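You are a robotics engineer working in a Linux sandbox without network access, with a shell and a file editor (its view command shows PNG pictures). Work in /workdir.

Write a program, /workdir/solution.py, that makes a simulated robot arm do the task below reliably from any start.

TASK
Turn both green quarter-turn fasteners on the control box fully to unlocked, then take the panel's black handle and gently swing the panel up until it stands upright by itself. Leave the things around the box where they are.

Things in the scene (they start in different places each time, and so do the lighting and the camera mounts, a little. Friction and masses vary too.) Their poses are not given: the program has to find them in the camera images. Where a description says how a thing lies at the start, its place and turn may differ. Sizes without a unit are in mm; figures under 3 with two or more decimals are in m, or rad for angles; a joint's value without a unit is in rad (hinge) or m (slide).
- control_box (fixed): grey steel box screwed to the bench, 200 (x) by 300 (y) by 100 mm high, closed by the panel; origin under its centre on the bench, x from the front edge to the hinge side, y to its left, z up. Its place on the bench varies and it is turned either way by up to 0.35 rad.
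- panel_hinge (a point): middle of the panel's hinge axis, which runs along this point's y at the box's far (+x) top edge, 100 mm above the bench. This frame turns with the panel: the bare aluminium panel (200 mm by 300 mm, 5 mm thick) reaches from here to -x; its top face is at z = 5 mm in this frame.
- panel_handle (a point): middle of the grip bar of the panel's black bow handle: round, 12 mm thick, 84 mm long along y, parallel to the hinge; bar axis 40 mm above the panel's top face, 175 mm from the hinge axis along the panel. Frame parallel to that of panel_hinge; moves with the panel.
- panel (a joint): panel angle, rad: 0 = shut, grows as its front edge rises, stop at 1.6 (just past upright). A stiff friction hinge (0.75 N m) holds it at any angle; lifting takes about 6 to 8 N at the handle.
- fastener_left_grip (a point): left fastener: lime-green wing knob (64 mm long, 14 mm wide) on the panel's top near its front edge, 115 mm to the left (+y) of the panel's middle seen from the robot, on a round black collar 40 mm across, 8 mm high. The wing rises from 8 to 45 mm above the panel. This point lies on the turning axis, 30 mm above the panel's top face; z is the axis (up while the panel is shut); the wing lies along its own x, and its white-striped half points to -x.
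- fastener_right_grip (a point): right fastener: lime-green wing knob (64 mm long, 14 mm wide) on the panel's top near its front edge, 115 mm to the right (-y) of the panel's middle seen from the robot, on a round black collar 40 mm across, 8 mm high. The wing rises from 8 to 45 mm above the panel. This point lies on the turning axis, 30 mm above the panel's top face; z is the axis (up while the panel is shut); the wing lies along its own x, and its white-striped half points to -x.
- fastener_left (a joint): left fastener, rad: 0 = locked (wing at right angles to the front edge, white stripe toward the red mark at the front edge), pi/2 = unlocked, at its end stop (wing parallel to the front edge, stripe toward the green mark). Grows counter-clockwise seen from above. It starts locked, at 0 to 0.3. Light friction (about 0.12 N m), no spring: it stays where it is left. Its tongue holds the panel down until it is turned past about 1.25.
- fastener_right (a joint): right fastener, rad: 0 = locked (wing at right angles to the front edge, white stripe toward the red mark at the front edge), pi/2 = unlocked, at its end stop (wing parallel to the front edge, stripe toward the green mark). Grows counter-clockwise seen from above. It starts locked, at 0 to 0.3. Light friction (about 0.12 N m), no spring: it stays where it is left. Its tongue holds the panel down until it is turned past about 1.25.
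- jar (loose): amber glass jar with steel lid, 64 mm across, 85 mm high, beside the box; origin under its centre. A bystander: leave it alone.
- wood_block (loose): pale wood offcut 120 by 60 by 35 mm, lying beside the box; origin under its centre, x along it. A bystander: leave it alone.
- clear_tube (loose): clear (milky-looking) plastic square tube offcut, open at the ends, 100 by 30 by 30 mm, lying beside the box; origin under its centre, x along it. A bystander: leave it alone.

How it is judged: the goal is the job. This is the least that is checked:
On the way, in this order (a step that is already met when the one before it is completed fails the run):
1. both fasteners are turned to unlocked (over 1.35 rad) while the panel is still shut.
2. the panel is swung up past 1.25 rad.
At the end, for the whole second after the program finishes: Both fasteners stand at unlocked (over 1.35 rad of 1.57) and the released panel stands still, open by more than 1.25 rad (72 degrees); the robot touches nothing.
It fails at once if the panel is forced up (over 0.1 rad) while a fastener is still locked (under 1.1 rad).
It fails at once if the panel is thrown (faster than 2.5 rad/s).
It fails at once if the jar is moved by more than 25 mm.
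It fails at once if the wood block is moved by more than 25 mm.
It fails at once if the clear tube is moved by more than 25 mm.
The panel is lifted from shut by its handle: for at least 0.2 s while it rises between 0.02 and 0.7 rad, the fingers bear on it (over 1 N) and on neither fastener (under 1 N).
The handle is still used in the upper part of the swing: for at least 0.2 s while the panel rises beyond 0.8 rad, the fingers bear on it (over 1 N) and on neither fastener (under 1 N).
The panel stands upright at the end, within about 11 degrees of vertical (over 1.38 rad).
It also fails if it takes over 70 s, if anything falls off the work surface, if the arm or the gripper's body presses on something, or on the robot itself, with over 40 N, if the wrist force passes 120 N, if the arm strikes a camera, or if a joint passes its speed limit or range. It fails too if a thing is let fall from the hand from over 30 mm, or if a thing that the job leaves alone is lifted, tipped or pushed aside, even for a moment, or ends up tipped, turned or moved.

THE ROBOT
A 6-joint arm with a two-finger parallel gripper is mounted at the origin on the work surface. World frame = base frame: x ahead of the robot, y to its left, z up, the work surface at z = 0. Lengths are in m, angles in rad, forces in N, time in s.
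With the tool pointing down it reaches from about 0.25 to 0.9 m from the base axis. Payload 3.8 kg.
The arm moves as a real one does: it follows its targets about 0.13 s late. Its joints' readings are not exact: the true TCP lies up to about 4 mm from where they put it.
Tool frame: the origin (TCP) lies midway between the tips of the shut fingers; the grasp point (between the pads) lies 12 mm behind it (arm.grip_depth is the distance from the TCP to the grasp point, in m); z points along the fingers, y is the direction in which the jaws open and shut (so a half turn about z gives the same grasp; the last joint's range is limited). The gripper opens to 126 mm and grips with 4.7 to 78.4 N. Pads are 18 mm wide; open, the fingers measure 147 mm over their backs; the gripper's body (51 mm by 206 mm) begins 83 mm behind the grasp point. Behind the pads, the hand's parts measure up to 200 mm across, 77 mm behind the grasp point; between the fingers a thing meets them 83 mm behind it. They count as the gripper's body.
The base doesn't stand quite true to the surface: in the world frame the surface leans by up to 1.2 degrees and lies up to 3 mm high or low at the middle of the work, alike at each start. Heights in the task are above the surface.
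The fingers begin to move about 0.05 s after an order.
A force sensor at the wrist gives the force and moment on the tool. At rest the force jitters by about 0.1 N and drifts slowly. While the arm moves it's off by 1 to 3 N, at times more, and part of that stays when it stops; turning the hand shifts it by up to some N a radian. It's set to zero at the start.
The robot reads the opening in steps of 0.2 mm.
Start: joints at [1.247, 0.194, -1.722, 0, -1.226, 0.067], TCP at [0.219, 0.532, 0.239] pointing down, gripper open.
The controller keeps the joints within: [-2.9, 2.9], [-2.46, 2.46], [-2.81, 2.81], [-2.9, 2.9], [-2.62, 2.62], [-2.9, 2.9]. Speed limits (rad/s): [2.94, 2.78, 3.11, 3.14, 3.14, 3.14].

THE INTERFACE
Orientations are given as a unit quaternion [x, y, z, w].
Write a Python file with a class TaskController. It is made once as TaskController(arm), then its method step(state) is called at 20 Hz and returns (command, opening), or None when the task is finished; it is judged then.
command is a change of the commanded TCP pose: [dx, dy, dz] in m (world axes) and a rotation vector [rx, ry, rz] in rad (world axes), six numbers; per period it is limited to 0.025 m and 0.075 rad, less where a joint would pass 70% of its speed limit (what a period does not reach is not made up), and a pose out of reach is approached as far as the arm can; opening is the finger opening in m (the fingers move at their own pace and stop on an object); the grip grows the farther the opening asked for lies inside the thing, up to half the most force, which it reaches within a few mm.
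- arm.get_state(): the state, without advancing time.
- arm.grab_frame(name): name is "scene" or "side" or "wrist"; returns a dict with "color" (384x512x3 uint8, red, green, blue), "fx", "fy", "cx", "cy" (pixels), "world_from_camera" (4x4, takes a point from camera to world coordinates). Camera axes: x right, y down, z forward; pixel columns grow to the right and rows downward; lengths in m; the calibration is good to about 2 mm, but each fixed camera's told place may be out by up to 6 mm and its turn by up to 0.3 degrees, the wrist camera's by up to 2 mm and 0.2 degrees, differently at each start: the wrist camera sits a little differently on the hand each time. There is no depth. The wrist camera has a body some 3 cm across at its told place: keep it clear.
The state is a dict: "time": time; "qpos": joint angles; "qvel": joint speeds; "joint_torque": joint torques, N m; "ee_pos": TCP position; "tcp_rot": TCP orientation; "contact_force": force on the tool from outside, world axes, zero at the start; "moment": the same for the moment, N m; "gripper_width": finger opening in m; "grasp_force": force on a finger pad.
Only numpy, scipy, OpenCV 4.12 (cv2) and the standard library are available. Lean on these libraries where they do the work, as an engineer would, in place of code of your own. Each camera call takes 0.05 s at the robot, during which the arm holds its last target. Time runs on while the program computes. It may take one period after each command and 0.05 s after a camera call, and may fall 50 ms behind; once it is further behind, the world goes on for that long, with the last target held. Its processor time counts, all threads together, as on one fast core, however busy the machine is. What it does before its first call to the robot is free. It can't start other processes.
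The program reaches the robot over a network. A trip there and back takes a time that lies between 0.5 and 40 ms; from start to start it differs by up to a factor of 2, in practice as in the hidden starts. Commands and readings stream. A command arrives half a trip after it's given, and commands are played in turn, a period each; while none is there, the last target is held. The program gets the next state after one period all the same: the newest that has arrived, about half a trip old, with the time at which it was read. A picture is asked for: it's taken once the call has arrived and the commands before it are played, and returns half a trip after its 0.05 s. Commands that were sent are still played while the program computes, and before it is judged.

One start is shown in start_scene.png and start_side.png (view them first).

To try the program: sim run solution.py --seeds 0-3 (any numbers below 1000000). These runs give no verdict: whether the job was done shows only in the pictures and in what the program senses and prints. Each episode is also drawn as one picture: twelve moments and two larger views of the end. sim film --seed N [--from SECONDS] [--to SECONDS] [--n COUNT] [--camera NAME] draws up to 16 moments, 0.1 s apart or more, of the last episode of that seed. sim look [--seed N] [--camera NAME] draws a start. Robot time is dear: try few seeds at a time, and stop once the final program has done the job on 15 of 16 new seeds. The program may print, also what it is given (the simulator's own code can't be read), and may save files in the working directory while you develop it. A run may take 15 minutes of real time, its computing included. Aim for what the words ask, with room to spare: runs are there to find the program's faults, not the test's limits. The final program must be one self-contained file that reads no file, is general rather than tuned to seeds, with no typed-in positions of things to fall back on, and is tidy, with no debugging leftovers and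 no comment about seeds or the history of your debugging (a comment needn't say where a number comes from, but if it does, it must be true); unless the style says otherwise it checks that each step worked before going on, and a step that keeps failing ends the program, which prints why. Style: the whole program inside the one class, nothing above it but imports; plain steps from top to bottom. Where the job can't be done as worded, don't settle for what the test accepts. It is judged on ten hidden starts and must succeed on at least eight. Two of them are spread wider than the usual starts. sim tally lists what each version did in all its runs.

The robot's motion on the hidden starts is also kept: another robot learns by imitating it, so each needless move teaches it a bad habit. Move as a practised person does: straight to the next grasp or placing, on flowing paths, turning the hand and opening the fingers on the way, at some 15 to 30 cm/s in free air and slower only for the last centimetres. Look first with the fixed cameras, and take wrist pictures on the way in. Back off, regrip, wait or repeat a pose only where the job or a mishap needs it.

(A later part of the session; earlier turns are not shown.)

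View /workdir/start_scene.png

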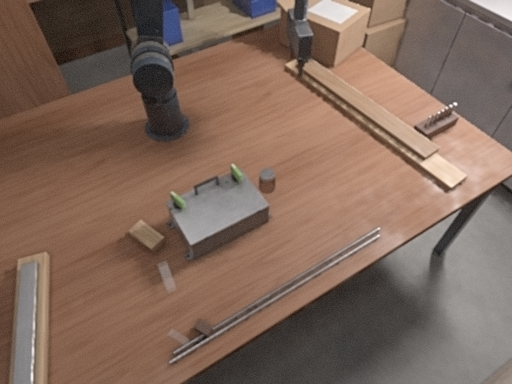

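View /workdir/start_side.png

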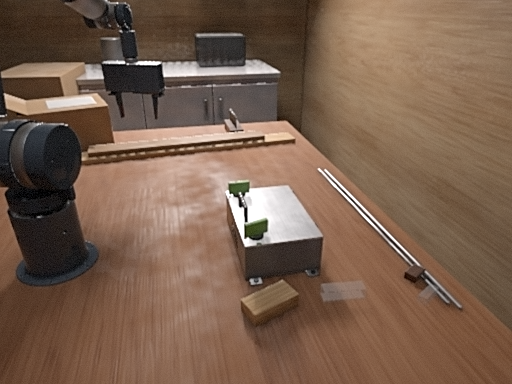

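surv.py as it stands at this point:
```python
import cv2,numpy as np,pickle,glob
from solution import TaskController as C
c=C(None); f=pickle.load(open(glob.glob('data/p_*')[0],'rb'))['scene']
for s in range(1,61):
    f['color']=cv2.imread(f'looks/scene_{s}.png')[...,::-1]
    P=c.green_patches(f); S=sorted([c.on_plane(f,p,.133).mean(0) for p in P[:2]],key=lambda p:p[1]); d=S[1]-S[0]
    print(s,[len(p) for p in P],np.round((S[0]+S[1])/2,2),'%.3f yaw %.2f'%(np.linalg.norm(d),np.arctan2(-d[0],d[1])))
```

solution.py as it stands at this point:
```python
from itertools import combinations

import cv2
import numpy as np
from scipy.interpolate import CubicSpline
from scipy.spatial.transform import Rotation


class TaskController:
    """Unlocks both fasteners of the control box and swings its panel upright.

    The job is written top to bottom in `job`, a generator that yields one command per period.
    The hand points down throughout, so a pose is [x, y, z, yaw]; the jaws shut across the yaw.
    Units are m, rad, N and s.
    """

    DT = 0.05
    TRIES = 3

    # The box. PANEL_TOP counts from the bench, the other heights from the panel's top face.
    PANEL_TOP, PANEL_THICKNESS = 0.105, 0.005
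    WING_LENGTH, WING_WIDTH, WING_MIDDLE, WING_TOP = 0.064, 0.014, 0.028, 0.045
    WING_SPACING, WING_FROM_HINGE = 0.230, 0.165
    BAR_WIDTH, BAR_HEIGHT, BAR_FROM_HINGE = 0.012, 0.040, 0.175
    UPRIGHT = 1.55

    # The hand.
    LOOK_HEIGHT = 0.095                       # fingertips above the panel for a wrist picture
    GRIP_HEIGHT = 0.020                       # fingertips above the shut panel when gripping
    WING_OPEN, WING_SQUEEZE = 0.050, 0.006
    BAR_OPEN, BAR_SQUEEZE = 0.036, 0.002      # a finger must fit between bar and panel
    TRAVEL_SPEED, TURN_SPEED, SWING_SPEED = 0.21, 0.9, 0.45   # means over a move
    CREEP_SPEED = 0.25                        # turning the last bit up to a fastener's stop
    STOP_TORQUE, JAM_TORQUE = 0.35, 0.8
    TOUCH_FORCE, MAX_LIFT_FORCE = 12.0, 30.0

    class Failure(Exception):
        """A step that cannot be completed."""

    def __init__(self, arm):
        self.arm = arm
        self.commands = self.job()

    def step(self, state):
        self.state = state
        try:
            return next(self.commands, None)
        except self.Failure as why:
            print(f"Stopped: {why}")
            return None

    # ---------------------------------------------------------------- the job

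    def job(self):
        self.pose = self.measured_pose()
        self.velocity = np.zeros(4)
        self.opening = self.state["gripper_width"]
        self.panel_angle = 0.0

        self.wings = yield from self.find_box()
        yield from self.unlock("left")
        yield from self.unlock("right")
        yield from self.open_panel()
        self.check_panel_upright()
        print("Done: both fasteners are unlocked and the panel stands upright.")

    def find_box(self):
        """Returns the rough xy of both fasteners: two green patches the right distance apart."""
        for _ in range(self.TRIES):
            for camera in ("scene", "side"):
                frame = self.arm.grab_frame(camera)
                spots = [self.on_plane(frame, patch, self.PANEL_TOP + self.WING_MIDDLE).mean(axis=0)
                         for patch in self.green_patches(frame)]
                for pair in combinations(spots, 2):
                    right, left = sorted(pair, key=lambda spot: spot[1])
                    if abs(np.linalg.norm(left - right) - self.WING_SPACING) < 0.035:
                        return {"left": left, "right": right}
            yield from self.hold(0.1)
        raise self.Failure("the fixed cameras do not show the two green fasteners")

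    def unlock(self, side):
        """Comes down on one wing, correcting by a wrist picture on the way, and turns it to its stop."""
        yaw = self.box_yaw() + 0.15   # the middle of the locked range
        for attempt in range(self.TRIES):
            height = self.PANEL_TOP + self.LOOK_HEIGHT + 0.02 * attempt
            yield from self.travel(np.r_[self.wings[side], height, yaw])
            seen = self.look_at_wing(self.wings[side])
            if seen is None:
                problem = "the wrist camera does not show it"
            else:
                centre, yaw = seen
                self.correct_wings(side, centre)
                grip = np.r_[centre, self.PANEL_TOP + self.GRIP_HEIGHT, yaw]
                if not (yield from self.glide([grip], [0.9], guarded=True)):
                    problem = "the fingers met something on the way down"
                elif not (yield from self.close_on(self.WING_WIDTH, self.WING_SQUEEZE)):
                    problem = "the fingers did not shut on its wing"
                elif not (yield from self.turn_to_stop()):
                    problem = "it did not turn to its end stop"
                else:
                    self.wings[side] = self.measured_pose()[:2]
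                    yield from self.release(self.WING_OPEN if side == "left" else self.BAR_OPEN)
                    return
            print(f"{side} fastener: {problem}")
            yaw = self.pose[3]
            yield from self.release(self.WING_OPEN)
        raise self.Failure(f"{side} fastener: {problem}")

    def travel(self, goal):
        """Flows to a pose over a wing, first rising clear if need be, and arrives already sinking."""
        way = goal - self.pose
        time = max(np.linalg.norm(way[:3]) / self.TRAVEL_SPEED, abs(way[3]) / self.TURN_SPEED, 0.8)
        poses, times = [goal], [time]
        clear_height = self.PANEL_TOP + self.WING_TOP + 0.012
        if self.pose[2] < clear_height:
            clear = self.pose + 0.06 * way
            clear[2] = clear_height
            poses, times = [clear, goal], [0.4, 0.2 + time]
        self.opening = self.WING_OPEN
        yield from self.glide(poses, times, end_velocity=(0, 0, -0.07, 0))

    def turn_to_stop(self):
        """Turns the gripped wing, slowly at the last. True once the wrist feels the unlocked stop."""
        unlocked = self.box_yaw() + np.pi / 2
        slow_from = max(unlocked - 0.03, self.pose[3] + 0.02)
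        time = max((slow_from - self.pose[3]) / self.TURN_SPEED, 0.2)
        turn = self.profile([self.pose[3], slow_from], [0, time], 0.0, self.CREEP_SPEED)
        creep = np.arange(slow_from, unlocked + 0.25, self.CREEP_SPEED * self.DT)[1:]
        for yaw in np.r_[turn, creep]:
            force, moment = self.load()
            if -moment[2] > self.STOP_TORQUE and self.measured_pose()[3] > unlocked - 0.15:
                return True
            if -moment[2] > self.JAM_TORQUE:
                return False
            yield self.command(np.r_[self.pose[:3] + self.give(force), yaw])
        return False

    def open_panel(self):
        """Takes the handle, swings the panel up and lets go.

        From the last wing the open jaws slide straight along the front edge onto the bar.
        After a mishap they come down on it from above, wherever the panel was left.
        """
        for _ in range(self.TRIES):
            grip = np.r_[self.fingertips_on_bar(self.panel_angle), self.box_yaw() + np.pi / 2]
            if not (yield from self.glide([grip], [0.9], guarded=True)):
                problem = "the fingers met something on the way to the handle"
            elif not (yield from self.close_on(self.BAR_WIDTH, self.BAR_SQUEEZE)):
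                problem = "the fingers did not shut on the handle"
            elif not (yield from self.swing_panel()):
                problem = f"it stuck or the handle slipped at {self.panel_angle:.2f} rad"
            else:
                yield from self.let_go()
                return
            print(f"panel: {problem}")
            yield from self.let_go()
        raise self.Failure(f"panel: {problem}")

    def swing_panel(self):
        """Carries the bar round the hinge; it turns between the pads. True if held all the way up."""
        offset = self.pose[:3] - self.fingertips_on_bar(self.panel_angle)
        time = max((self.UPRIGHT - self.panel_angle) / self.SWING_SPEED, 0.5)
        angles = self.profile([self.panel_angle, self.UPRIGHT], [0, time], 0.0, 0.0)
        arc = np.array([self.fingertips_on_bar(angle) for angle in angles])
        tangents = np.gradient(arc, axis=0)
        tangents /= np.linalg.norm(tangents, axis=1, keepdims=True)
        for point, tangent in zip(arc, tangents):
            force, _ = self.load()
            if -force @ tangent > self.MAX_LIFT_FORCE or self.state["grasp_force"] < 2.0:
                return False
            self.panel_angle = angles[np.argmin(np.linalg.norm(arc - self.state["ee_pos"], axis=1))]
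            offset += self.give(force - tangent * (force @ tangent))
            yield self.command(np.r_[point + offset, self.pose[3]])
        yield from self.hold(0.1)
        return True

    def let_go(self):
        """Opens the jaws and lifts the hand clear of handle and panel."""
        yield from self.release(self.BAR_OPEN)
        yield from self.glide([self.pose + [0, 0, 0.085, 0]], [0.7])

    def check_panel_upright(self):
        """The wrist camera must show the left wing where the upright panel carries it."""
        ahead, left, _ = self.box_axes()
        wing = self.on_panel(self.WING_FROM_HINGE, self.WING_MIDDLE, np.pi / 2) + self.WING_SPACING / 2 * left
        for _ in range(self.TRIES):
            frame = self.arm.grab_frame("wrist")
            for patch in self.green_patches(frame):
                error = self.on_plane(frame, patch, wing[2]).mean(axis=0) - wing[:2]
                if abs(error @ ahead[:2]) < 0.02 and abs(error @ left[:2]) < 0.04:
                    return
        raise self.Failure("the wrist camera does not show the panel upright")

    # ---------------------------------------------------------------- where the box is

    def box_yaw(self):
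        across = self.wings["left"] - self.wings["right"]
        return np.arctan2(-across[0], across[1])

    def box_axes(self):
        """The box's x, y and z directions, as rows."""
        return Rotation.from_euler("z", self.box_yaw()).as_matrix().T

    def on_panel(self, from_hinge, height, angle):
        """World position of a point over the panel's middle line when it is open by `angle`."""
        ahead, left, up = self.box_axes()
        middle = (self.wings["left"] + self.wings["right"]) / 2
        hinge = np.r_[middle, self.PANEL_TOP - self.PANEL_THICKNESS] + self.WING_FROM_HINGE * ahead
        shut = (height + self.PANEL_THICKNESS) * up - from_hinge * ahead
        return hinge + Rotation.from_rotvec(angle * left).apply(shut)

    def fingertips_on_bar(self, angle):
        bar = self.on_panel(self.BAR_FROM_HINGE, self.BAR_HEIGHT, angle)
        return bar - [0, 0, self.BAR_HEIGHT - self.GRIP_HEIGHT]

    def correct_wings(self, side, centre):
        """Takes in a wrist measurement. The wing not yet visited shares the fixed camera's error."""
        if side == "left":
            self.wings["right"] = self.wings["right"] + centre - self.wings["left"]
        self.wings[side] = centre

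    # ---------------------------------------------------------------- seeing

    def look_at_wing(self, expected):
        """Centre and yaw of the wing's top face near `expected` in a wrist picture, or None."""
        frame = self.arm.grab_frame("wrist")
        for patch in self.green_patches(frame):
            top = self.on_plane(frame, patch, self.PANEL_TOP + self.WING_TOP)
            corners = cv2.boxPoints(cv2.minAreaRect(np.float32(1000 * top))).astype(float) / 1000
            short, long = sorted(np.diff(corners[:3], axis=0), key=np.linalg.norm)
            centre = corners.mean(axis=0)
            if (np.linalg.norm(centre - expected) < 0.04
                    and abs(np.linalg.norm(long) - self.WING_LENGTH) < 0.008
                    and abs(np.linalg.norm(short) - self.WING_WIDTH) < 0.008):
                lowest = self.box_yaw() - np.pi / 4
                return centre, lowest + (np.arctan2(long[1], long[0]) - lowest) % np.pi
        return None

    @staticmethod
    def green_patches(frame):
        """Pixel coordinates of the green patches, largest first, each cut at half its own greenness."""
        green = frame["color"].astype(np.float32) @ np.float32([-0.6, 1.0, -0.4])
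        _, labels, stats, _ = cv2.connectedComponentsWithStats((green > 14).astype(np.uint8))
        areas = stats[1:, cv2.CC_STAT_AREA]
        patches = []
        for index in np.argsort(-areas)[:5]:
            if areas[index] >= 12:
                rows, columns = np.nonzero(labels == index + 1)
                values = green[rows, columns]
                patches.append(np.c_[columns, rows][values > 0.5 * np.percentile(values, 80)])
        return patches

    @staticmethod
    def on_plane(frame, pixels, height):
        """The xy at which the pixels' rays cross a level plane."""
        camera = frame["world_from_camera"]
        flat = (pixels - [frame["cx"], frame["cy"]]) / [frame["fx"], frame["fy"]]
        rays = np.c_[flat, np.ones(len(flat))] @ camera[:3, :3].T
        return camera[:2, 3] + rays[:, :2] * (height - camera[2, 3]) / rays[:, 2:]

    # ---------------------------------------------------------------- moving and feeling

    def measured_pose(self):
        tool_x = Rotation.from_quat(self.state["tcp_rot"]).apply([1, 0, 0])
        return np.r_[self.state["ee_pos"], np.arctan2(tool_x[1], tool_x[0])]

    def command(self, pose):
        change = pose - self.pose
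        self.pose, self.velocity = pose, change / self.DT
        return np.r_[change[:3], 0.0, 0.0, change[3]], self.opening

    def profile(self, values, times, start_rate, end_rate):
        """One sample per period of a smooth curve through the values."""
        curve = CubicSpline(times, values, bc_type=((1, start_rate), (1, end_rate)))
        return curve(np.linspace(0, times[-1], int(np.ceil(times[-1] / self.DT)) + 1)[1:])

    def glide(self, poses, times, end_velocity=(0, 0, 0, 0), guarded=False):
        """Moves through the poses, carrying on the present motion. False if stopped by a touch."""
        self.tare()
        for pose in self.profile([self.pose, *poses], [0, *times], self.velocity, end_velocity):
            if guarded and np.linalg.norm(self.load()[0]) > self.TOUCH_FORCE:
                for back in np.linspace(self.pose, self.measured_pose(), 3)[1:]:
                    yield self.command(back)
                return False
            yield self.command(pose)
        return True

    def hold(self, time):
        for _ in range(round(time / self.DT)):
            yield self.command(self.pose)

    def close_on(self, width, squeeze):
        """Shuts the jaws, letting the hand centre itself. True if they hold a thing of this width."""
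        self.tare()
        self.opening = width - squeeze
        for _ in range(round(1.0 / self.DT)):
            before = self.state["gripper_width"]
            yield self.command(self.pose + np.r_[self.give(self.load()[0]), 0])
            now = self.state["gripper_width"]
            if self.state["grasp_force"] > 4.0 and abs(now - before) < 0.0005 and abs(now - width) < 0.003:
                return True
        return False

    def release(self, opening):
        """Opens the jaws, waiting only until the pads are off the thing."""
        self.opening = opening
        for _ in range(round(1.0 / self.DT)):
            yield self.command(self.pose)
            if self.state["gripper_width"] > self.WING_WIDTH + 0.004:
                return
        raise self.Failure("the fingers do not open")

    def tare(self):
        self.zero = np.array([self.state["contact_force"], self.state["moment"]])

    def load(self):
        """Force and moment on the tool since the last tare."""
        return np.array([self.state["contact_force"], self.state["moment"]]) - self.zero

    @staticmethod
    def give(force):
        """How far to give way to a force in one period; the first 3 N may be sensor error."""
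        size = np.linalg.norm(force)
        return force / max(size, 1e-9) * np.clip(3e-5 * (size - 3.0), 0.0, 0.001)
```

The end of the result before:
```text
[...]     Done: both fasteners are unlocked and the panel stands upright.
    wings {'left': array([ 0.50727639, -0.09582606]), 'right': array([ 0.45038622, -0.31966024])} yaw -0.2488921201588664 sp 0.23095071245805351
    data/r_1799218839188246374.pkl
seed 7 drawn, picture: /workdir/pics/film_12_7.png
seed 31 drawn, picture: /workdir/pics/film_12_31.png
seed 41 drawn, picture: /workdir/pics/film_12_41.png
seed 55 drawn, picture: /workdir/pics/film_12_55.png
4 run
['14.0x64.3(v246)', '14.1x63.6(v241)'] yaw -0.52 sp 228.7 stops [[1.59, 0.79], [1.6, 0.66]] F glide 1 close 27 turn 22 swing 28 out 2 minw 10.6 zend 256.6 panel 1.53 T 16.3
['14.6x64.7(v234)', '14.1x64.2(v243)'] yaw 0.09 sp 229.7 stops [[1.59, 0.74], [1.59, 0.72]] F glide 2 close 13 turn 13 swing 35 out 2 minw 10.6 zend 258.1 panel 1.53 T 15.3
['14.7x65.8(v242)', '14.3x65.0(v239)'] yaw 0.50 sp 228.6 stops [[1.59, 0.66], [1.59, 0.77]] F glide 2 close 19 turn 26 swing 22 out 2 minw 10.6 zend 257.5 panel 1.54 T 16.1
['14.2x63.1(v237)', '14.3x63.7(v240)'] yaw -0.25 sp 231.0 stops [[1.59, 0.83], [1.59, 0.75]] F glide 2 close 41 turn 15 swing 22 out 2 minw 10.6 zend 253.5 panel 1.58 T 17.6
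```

```bash
cd /workdir; python3 - <<'E'
s=open('solution.py').read()
s=s.replace("""            if -force @ tangent > self.MAX_LIFT_FORCE or self.state["grasp_force"] < 2.0:
                return False
""","""            if self.state["grasp_force"] < 2.0:
                return False
            if -force @ tangent > self.MAX_LIFT_FORCE:
                return self.panel_angle > self.UPRIGHT - 0.08   # that far up, it is the hinge's stop
""")
open('solution.py','w').write(s)
import pickle,glob,numpy as np
for p in sorted(glob.glob('data/r_*')):
    fr,log,w=pickle.load(open(p,'rb')); sw=[s for s in log if s['ph'].endswith('swing_panel')]
    P=np.array([s['cmd'][:3] for s in sw]); t=np.gradient(P,axis=0)[6:-3]; t/=np.linalg.norm(t,axis=1,keepdims=True)
    F=np.array([s['contact_force']-s['zero'][0] for s in sw])[6:-3]
    print('tang max %.1f'%(-(F*t).sum(1)).max(),'first Fz',np.round([(s['contact_force']-s['zero'][0])[2] for s in sw[:6]]),'min grasp %.0f'%min(s['grasp_force'] for s in sw))
E
cat > fault.py <<'E'

_C=TaskController
class TaskController(_C):
    n=0;m=0;k=0
    def look_at_wing(s,e):
        s.n+=1
        r=_C.look_at_wing(s,e)
        return None if s.n==1 else r
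    def load(s):
        L=_C.load(s)
        if s.m==0 and s.n==3 and s.state['grasp_force']>30 and s.measured_pose()[3]-s.box_yaw()>0.9: s.m=1; L[1,2]=-1
        return L
    def step(s,st):
        if s.k==0 and getattr(s,'panel_angle',0)>0.9: s.k=1; s.opening=0.02
        return _C.step(s,st)
E
cat solution.py devtail.py fault.py > dev2.py; sim run dev2.py --seeds 3
```

```text
tang max 10.2 first Fz [-11. -11.  -7.  -5. -10. -10.] min grasp 23
tang max 10.0 first Fz [ 7.  8. 10.  4. -8. -8.] min grasp 23
tang max 10.4 first Fz [-13. -13.  -4.  -3.  -7.  -6.] min grasp 23
tang max 9.9 first Fz [ 2.  2.  2.  2.  2. -6.] min grasp 27
tang max 9.8 first Fz [-10. -10. -10. -10. -11.  -8.] min grasp 23
tang max 10.1 first Fz [-14.  -5.  -2.   7.   0.  -8.] min grasp 24
tang max 9.6 first Fz [-1. -1. -2. -6. -8. -8.] min grasp 24
tang max 10.0 first Fz [1. 1. 1. 1. 1. 1.] min grasp 24
tang max 8.9 first Fz [1. 1. 1. 1. 1. 1.] min grasp 27
seed 3: ran (14.41 s)
  peaks (forces smoothed over 0.04 s; joint_speed as a share of its limit): {'wrist_N': 15.02, 'joint_speed': 0.4}
  printed:
    look (array([0.4912, 0.1249]), array([-7.2,  1.8]), np.float64(0.09))
    left fastener: the wrist camera does not show it
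    look (array([0.4914, 0.1248]), array([-7.1,  1.8]), np.float64(0.09))
    look (array([ 0.4458, -0.0998]), array([-0.5, -0.4]), np.float64(0.187))
    right fastener: it did not turn to its end stop
    look None
    right fastener: the wrist camera does not show it
    look None
    right fastener: the wrist camera does not show it
    Stopped: right fastener: the wrist camera does not show it
    wings {'left': array([0.49169941, 0.12495826]), 'right': array([ 0.44583813, -0.09984336])} yaw -0.20124621199289727 sp 0.229431959112076
    data/r_1799218882587164157.pkl
seed 3 drawn, picture: /workdir/pics/film_13_3.png
1 run
```

```bash
cd /workdir; python3 - <<'E'
import pickle,glob,numpy as np,cv2
from solution import TaskController as C
fr,log,w=pickle.load(open(sorted(glob.glob('data/r_*'))[-1],'rb')); c=C(None); c.wings=w
W=[f for f in fr if f['name']=='wrist'][2:5]
for f in W:
    for pa in c.green_patches(f): print(len(pa),cv2.minAreaRect((c.on_plane(f,pa,.15)*1000).astype(np.float32)))
    pa=c.green_patches(f)[0]; m=np.zeros((384,512),np.uint8); m[pa[:,1],pa[:,0]]=1; f['color']=f['color'].copy(); cv2.drawContours(f['color'],cv2.findContours(m,0,1)[0],-1,(255,0,0),1)
cv2.imwrite('z.png',np.hstack([f['color'] for f in W])[...,::-1])
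E
```

View /workdir/z.png

```text
1052 ((445.838134765625, -99.8433609008789), (13.504500389099121, 64.54640197753906), 89.30457305908203)
972 ((486.49114990234375, 93.63797760009766), (38.714935302734375, 21.903202056884766), 79.76986694335938)
112 ((486.6299133300781, 61.32242965698242), (7.229725360870361, 10.363677024841309), 80.34630584716797)
91 ((450.0249328613281, -125.86649322509766), (6.733241081237793, 9.518132209777832), 88.7155990600586)
1128 ((450.3080139160156, -102.14259338378906), (65.75299835205078, 23.866918563842773), 46.94567108154297)
98 ((481.7949523925781, 67.52857971191406), (5.334170818328857, 11.117416381835938), 51.31077575683594)
964 ((449.546142578125, -101.26957702636719), (65.51175689697266, 23.677175521850586), 50.89552307128906)
130 ((482.95599365234375, 70.03140258789062), (7.523484706878662, 10.704370498657227), 78.6445541381836)
```

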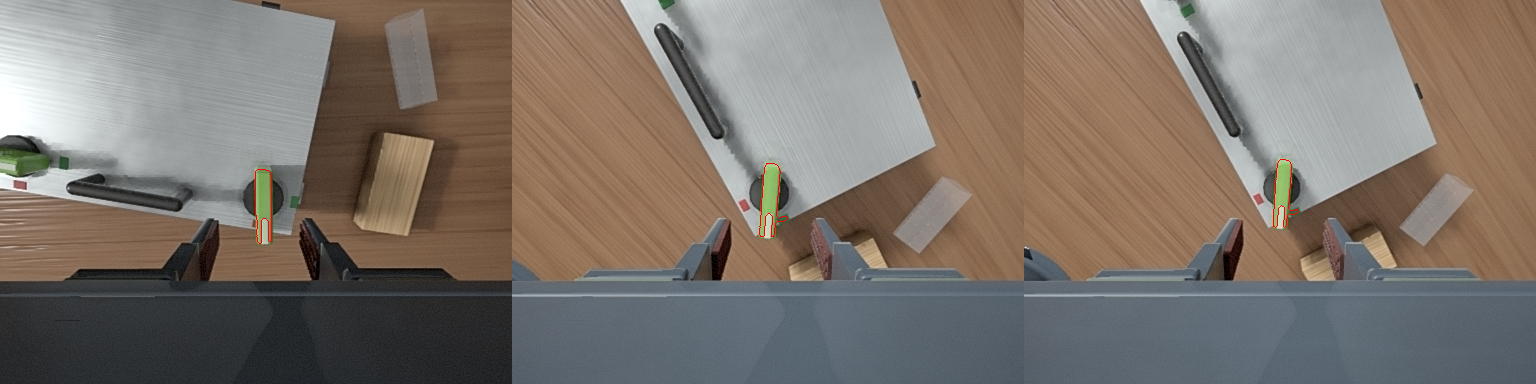

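```bash
cd /workdir; python3 surv.py > before.txt; python3 - <<'E'
s=open('solution.py').read()
s=s.replace('''        """Pixel coordinates of the green patches, largest first, each cut at half its own greenness."""
        green = frame["color"].astype(np.float32) @ np.float32([-0.6, 1.0, -0.4])
        _, labels, stats, _ = cv2.connectedComponentsWithStats((green > 14).astype(np.uint8))
''','''        """Pixel coordinates of the lime-green patches, largest first, each cut at half its own greenness."""
        color = frame["color"].astype(np.float32)
        green = color @ np.float32([-0.6, 1.0, -0.4])
        lime = (green > 14) & (color[..., 0] > color[..., 2] + 3)   # the marks on the panel are a bluer green
        _, labels, stats, _ = cv2.connectedComponentsWithStats(lime.astype(np.uint8))
''')
open('solution.py','w').write(s)
import pickle,glob,numpy as np,cv2,time
from solution import TaskController as C
for p in sorted(glob.glob('data/r_*')):
    fr,log,w=pickle.load(open(p,'rb')); c=C(None); c.wings=w; o=[]
    for f in [f for f in fr if f['name']=='wrist'][:5]:
        t=time.process_time(); P=c.green_patches(f); t=time.process_time()-t
        pa=min(P[:2],key=lambda q:np.linalg.norm(q.mean(0)-[260,215])); o.append('%.1fx%.1f n%d'%(*sorted(cv2.minAreaRect((c.on_plane(f,pa,.15)*1000).astype(np.float32))[1]),len(P)))
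    print(o,'%.3f'%t)
E
python3 surv.py > after.txt; diff before.txt after.txt | head -30; cat solution.py devtail.py fault.py > dev2.py; sim run dev2.py --seeds 3
```

```text
['14.0x62.6 n3', '14.0x62.3 n2', '54.8x93.9 n4'] 0.007
['14.7x65.8 n2', '14.1x64.5 n2', '6.9x24.3 n4'] 0.007
['14.0x64.3 n3', '14.2x64.0 n2', '7.9x28.4 n3'] 0.006
['13.9x64.4 n3', '13.9x64.0 n2', '3.4x8.6 n3'] 0.007
['14.0x62.5 n2', '14.4x62.7 n2', '4.5x20.5 n3'] 0.007
['14.0x64.3 n3', '14.1x63.6 n2', '6.8x31.2 n3', '57.3x94.7 n3'] 0.006
['14.6x64.7 n3', '14.1x64.2 n2', '10.1x34.0 n3', '9.2x36.8 n3'] 0.007
['14.7x65.8 n2', '14.3x65.0 n2', '6.8x31.8 n4', '6.9x26.3 n3'] 0.006
['14.2x63.1 n4', '14.3x63.7 n2', '55.7x95.6 n3', '55.9x94.1 n3'] 0.006
['14.2x63.9 n3', '14.4x63.6 n3', '13.5x64.5 n2', '15.4x65.8 n1', '15.3x65.8 n1'] 0.004
seed 3: ran (23.51 s)
  peaks (forces smoothed over 0.04 s; joint_speed as a share of its limit): {'wrist_N': 32.15, 'joint_speed': 0.4}
  printed:
    look (array([0.4912, 0.1249]), array([-7.2,  1.8]), np.float64(0.09))
    left fastener: the wrist camera does not show it
    look (array([0.4914, 0.1248]), array([-7.1,  1.8]), np.float64(0.09))
    look (array([ 0.4458, -0.0998]), array([-0.5, -0.4]), np.float64(0.187))
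    right fastener: it did not turn to its end stop
    look (array([ 0.4472, -0.0992]), array([1.4, 0.6]), np.float64(1.021))
    panel: it stuck or the handle slipped at 1.43 rad
    Done: both fasteners are unlocked and the panel stands upright.
    wings {'left': array([0.49169941, 0.12495826]), 'right': array([ 0.44622751, -0.09818673])} yaw -0.20102502687816956 sp 0.22773093057867885
    data/r_1799218936937335373.pkl
seed 3 drawn, picture: /workdir/pics/film_14_3.png
1 run
```

```bash
cd /workdir; python3 - <<'E'
s=open('solution.py').read()
s=s.replace('''    WING_OPEN, WING_SQUEEZE = 0.050, 0.006
    BAR_OPEN, BAR_SQUEEZE = 0.036, 0.002      # a finger must fit between bar and panel
''','''    WIDE_OPEN = 0.050                         # for coming down on a wing
    SLIM_OPEN = 0.036                         # a finger still fits between bar and panel
    WING_SQUEEZE, BAR_SQUEEZE = 0.006, 0.002  # how far inside the thing the jaws are asked to shut
''')
s=s.replace('self.release(self.WING_OPEN if side == "left" else self.BAR_OPEN)','self.release()').replace('self.release(self.WING_OPEN)','self.release()').replace('self.release(self.BAR_OPEN)','self.release()')
s=s.replace('self.opening = self.WING_OPEN','self.opening = self.WIDE_OPEN').replace('def release(self, opening):','def release(self):').replace('        self.opening = opening\n','        self.opening = self.SLIM_OPEN\n')
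open('solution.py','w').write(s)
E
grep -n "_OPEN\|release" solution.py; sim run solution.py --seeds 1001-1004
```

```text
30:    WIDE_OPEN = 0.050                         # for coming down on a wing
31:    SLIM_OPEN = 0.036                         # a finger still fits between bar and panel
103:                    yield from self.release()
107:            yield from self.release()
120:        self.opening = self.WIDE_OPEN
182:        yield from self.release()
309:    def release(self):
311:        self.opening = self.SLIM_OPEN
seed 1001: ran (18.71 s)
  peaks (forces smoothed over 0.04 s; joint_speed as a share of its limit): {'wrist_N': 34.73, 'joint_speed': 0.41}
  printed:
    Done: both fasteners are unlocked and the panel stands upright.
seed 1002: ran (18.15 s)
  peaks (forces smoothed over 0.04 s; joint_speed as a share of its limit): {'wrist_N': 21.91, 'joint_speed': 0.41}
  printed:
    Done: both fasteners are unlocked and the panel stands upright.
seed 1003: ran (18.5 s)
  peaks (forces smoothed over 0.04 s; joint_speed as a share of its limit): {'wrist_N': 25.06, 'joint_speed': 0.4}
  printed:
    Done: both fasteners are unlocked and the panel stands upright.
seed 1004: ran (18.2 s)
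  peaks (forces smoothed over 0.04 s; joint_speed as a share of its limit): {'wrist_N': 17.87, 'joint_speed': 0.41}
  printed:
    Done: both fasteners are unlocked and the panel stands upright.
seed 1001 drawn, picture: /workdir/pics/film_18_1001.png
seed 1002 drawn, picture: /workdir/pics/film_18_1002.png
seed 1003 drawn, picture: /workdir/pics/film_18_1003.png
seed 1004 drawn, picture: /workdir/pics/film_18_1004.png
4 run
```

View /workdir/pics/film_18_1001.png

```bash
cd /workdir; sim film --seed 1001 --from 4.8 --to 13.0 --n 16 --camera wrist
```

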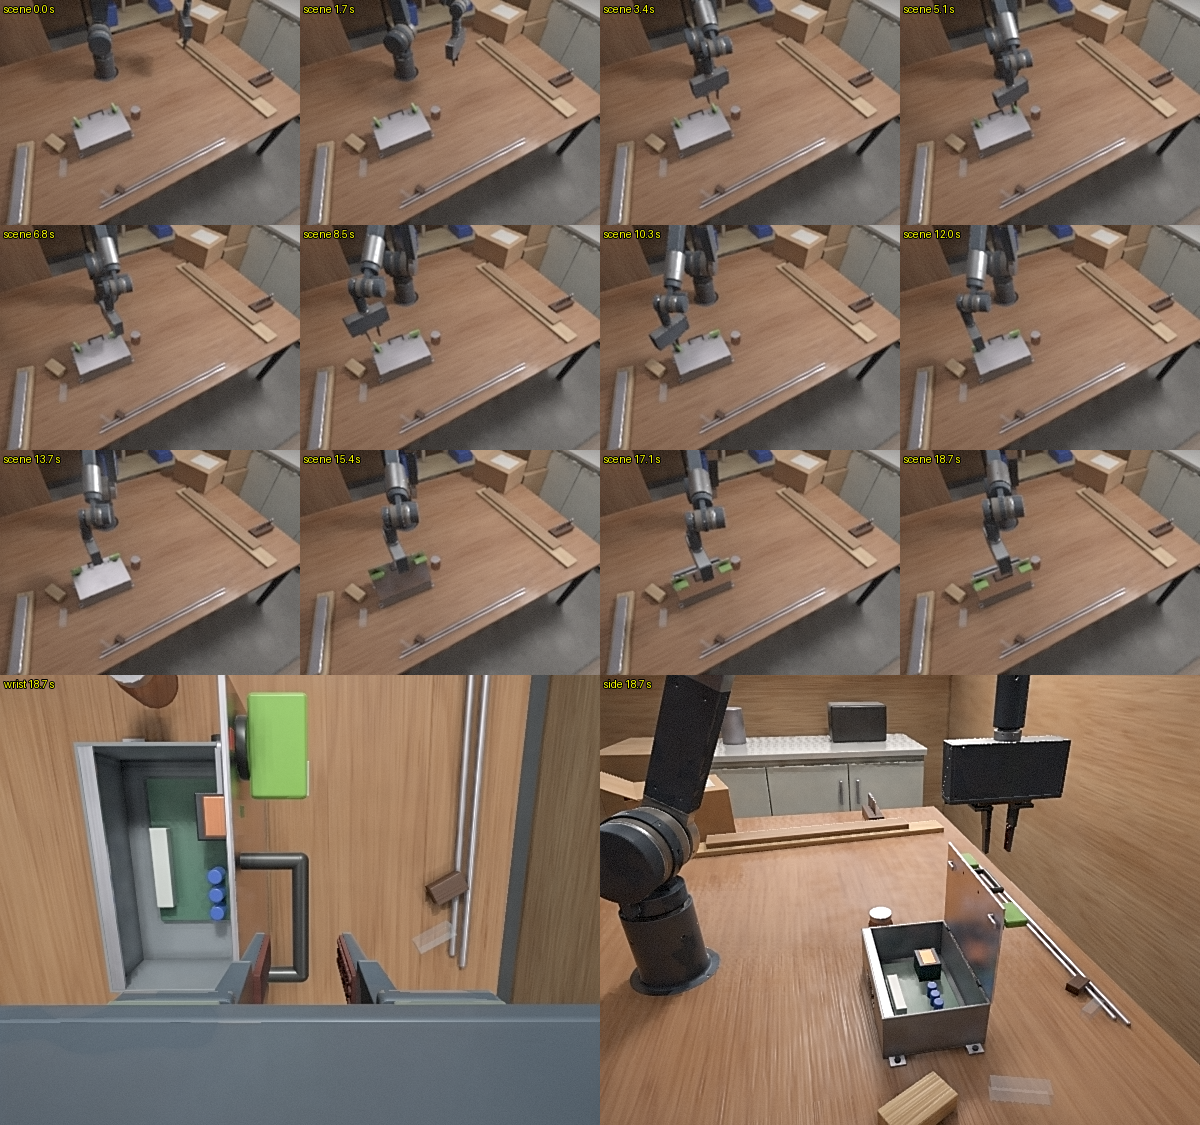

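```text
picture: /workdir/pics/part_1_1001.png
```

View /workdir/pics/part_1_1001.png

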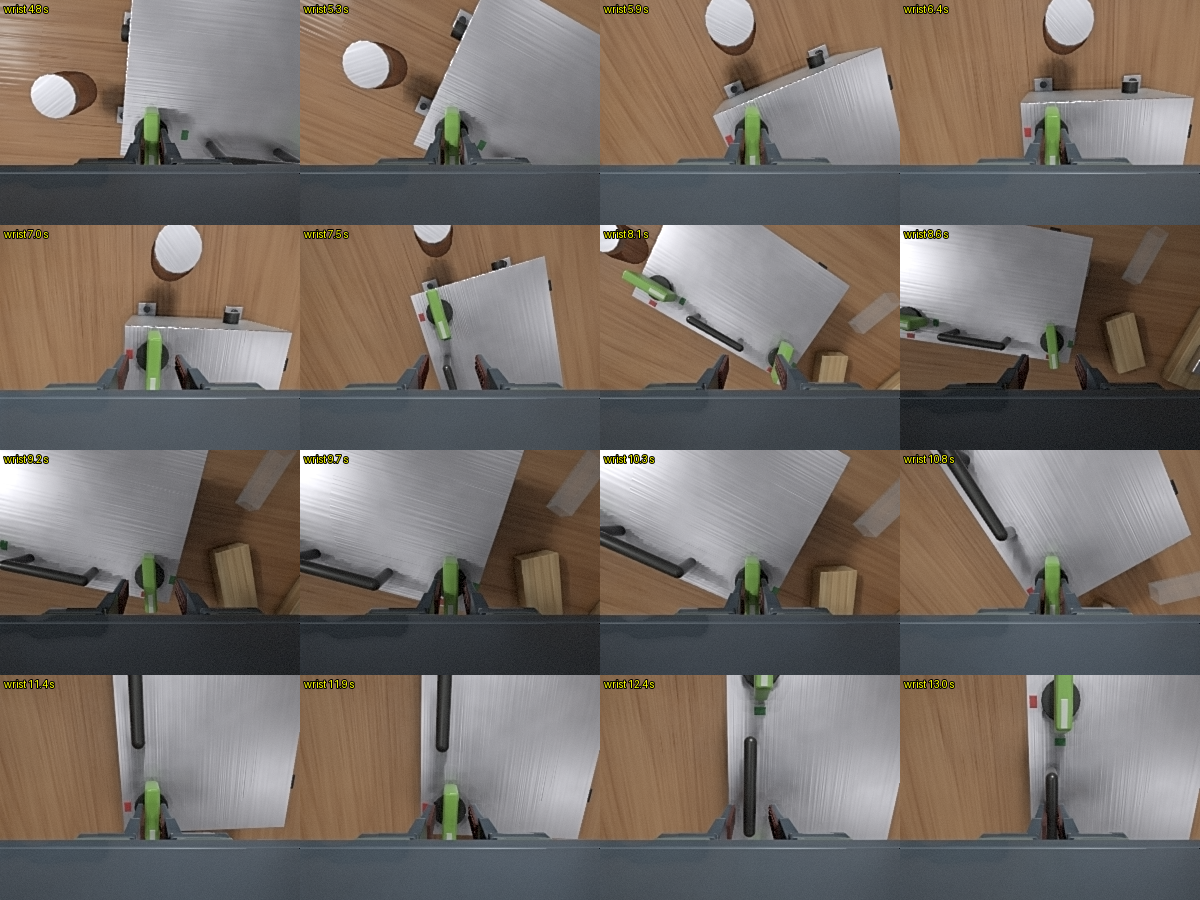

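```bash
cd /workdir; sim run solution.py --seeds 1005-1010 | grep -v drawn; sim run solution.py --seeds 1011-1016 | grep -v drawn; sim tally
python3 - <<'E'
import cv2,glob,numpy as np
T=[]
for s in range(1001,1017):
    im=cv2.imread(glob.glob(f'pics/film_*_{s}.png')[0])
    t=np.hstack([im[:225,:300],im[450:675,900:],cv2.resize(im[675:,:600],(300,225),interpolation=cv2.INTER_AREA)])
    cv2.putText(t,str(s),(5,215),0,.6,(0,255,255),2); T.append(t)
cv2.imwrite('z.png',np.vstack([np.hstack(T[i:i+2]) for i in range(0,16,2)]))
E
```

View /workdir/z.png

```text
seed 1005: ran (17.85 s)
  peaks (forces smoothed over 0.04 s; joint_speed as a share of its limit): {'wrist_N': 25.59, 'joint_speed': 0.4}
  printed:
    Done: both fasteners are unlocked and the panel stands upright.
seed 1006: ran (17.75 s)
  peaks (forces smoothed over 0.04 s; joint_speed as a share of its limit): {'wrist_N': 23.36, 'joint_speed': 0.4}
  printed:
    Done: both fasteners are unlocked and the panel stands upright.
seed 1007: ran (17.45 s)
  peaks (forces smoothed over 0.04 s; joint_speed as a share of its limit): {'wrist_N': 26.59, 'joint_speed': 0.41}
  printed:
    Done: both fasteners are unlocked and the panel stands upright.
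seed 1008: ran (17.61 s)
  peaks (forces smoothed over 0.04 s; joint_speed as a share of its limit): {'wrist_N': 20.15, 'joint_speed': 0.4}
  printed:
    Done: both fasteners are unlocked and the panel stands upright.
seed 1009: ran (17.55 s)
  peaks (forces smoothed over 0.04 s; joint_speed as a share of its limit): {'wrist_N': 13.65, 'joint_speed': 0.41}
  printed:
    Done: both fasteners are unlocked and the panel stands upright.
seed 1010: ran (18.0 s)
  peaks (forces smoothed over 0.04 s; joint_speed as a share of its limit): {'wrist_N': 31.47, 'joint_speed': 0.41}
  printed:
    Done: both fasteners are unlocked and the panel stands upright.
6 run
seed 1011: ran (18.15 s)
  peaks (forces smoothed over 0.04 s; joint_speed as a share of its limit): {'wrist_N': 19.16, 'joint_speed': 0.4}
  printed:
    Done: both fasteners are unlocked and the panel stands upright.
seed 1012: ran (17.66 s)
  peaks (forces smoothed over 0.04 s; joint_speed as a share of its limit): {'wrist_N': 20.57, 'joint_speed': 0.41}
  printed:
    Done: both fasteners are unlocked and the panel stands upright.
seed 1013: ran (17.85 s)
  peaks (forces smoothed over 0.04 s; joint_speed as a share of its limit): {'wrist_N': 23.4, 'joint_speed': 0.4}
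  printed:
    Done: both fasteners are unlocked and the panel stands upright.
seed 1014: ran (18.0 s)
  peaks (forces smoothed over 0.04 s; joint_speed as a share of its limit): {'wrist_N': 26.74, 'joint_speed': 0.4}
  printed:
    Done: both fasteners are unlocked and the panel stands upright.
seed 1015: ran (18.26 s)
  peaks (forces smoothed over 0.04 s; joint_speed as a share of its limit): {'wrist_N': 21.33, 'joint_speed': 0.4}
  printed:
    Done: both fasteners are unlocked and the panel stands upright.
seed 1016: ran (17.7 s)
  peaks (forces smoothed over 0.04 s; joint_speed as a share of its limit): {'wrist_N': 28.34, 'joint_speed': 0.41}
  printed:
    Done: both fasteners are unlocked and the panel stands upright.
6 run
version 1, probe.py: 1 runs, on seeds 0; peak wrist force 0 N, highest fall 0 mm, largest shift of a thing to be left alone 0 mm
version 2, probe.py: 2 runs, on seeds 6,11; peak wrist force 2 N, highest fall 0 mm, largest shift of a thing to be left alone 0 mm
version 3, dev.py: 1 runs, on seeds 0; peak wrist force 18 N, highest fall 0 mm, largest shift of a thing to be left alone 0 mm
version 4, dev.py: 4 runs, on seeds 22,26,41,55; peak wrist force 43 N, highest fall 0 mm, largest shift of a thing to be left alone 0 mm
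version 5, dev.py: 4 runs, on seeds 7,31,41,55; peak wrist force 32 N, highest fall 0 mm, largest shift of a thing to be left alone 0 mm
version 6, dev2.py: 1 runs, on seeds 3; peak wrist force 15 N, highest fall 0 mm, largest shift of a thing to be left alone 0 mm
version 7, dev2.py: 1 runs, on seeds 3; peak wrist force 32 N, highest fall 0 mm, largest shift of a thing to be left alone 0 mm
version 8, solution.py as it stands: 16 runs, on seeds 1001-1016; peak wrist force 35 N, highest fall 0 mm, largest shift of a thing to be left alone 0 mm
```

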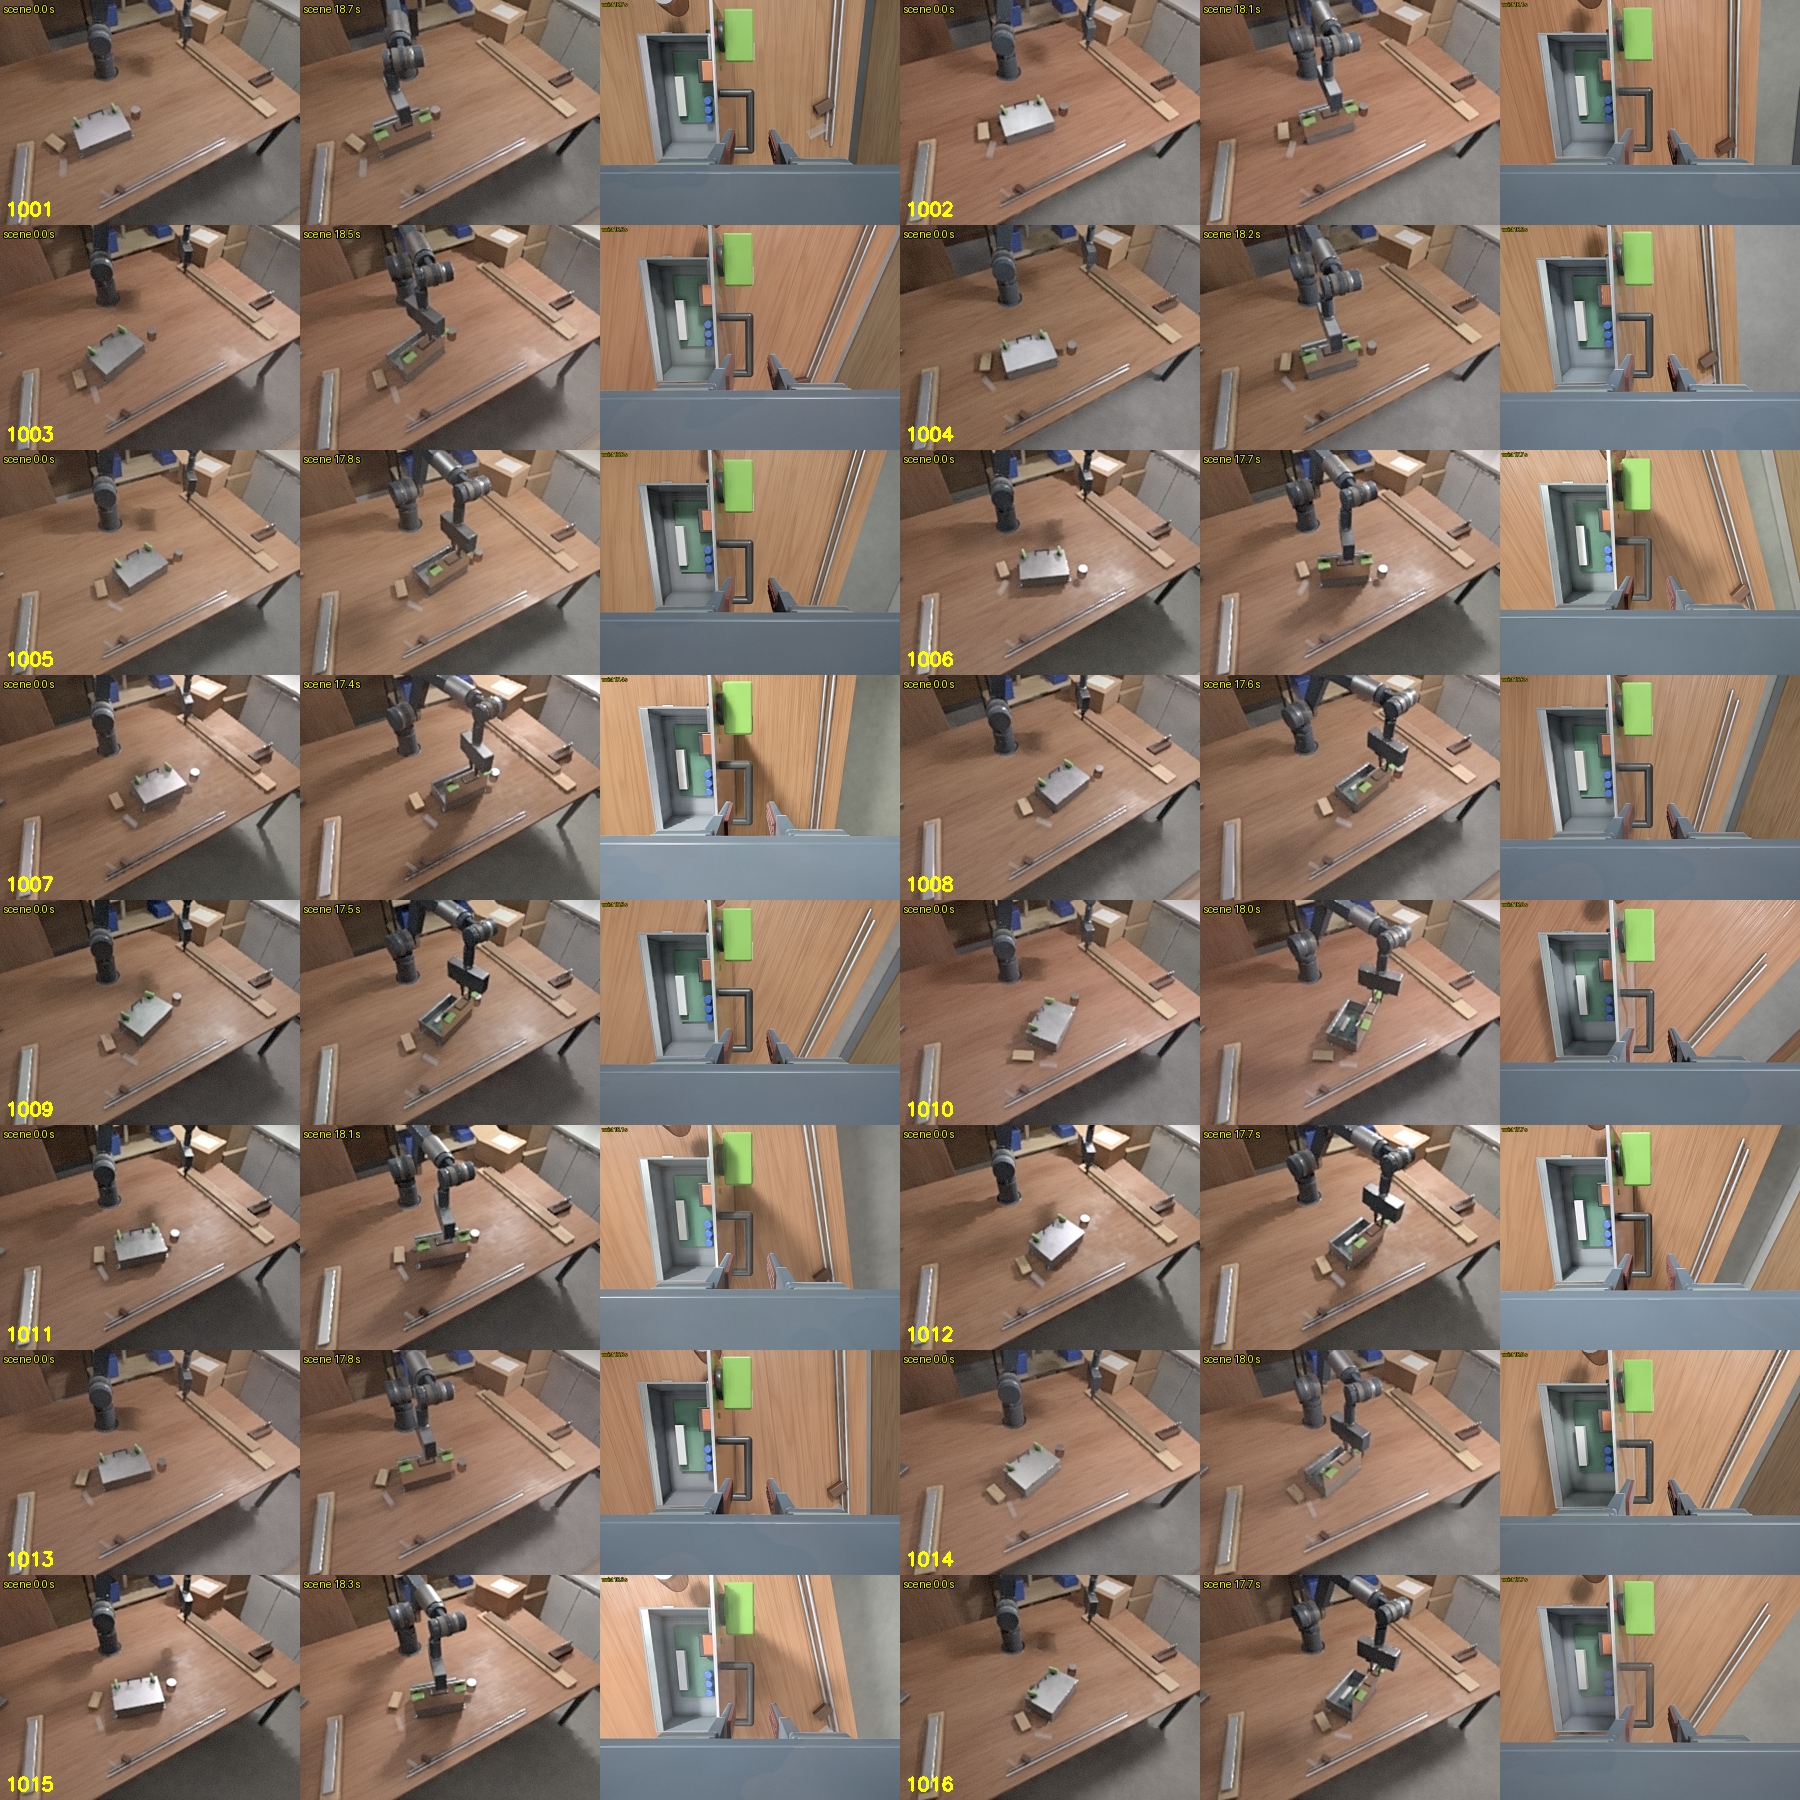

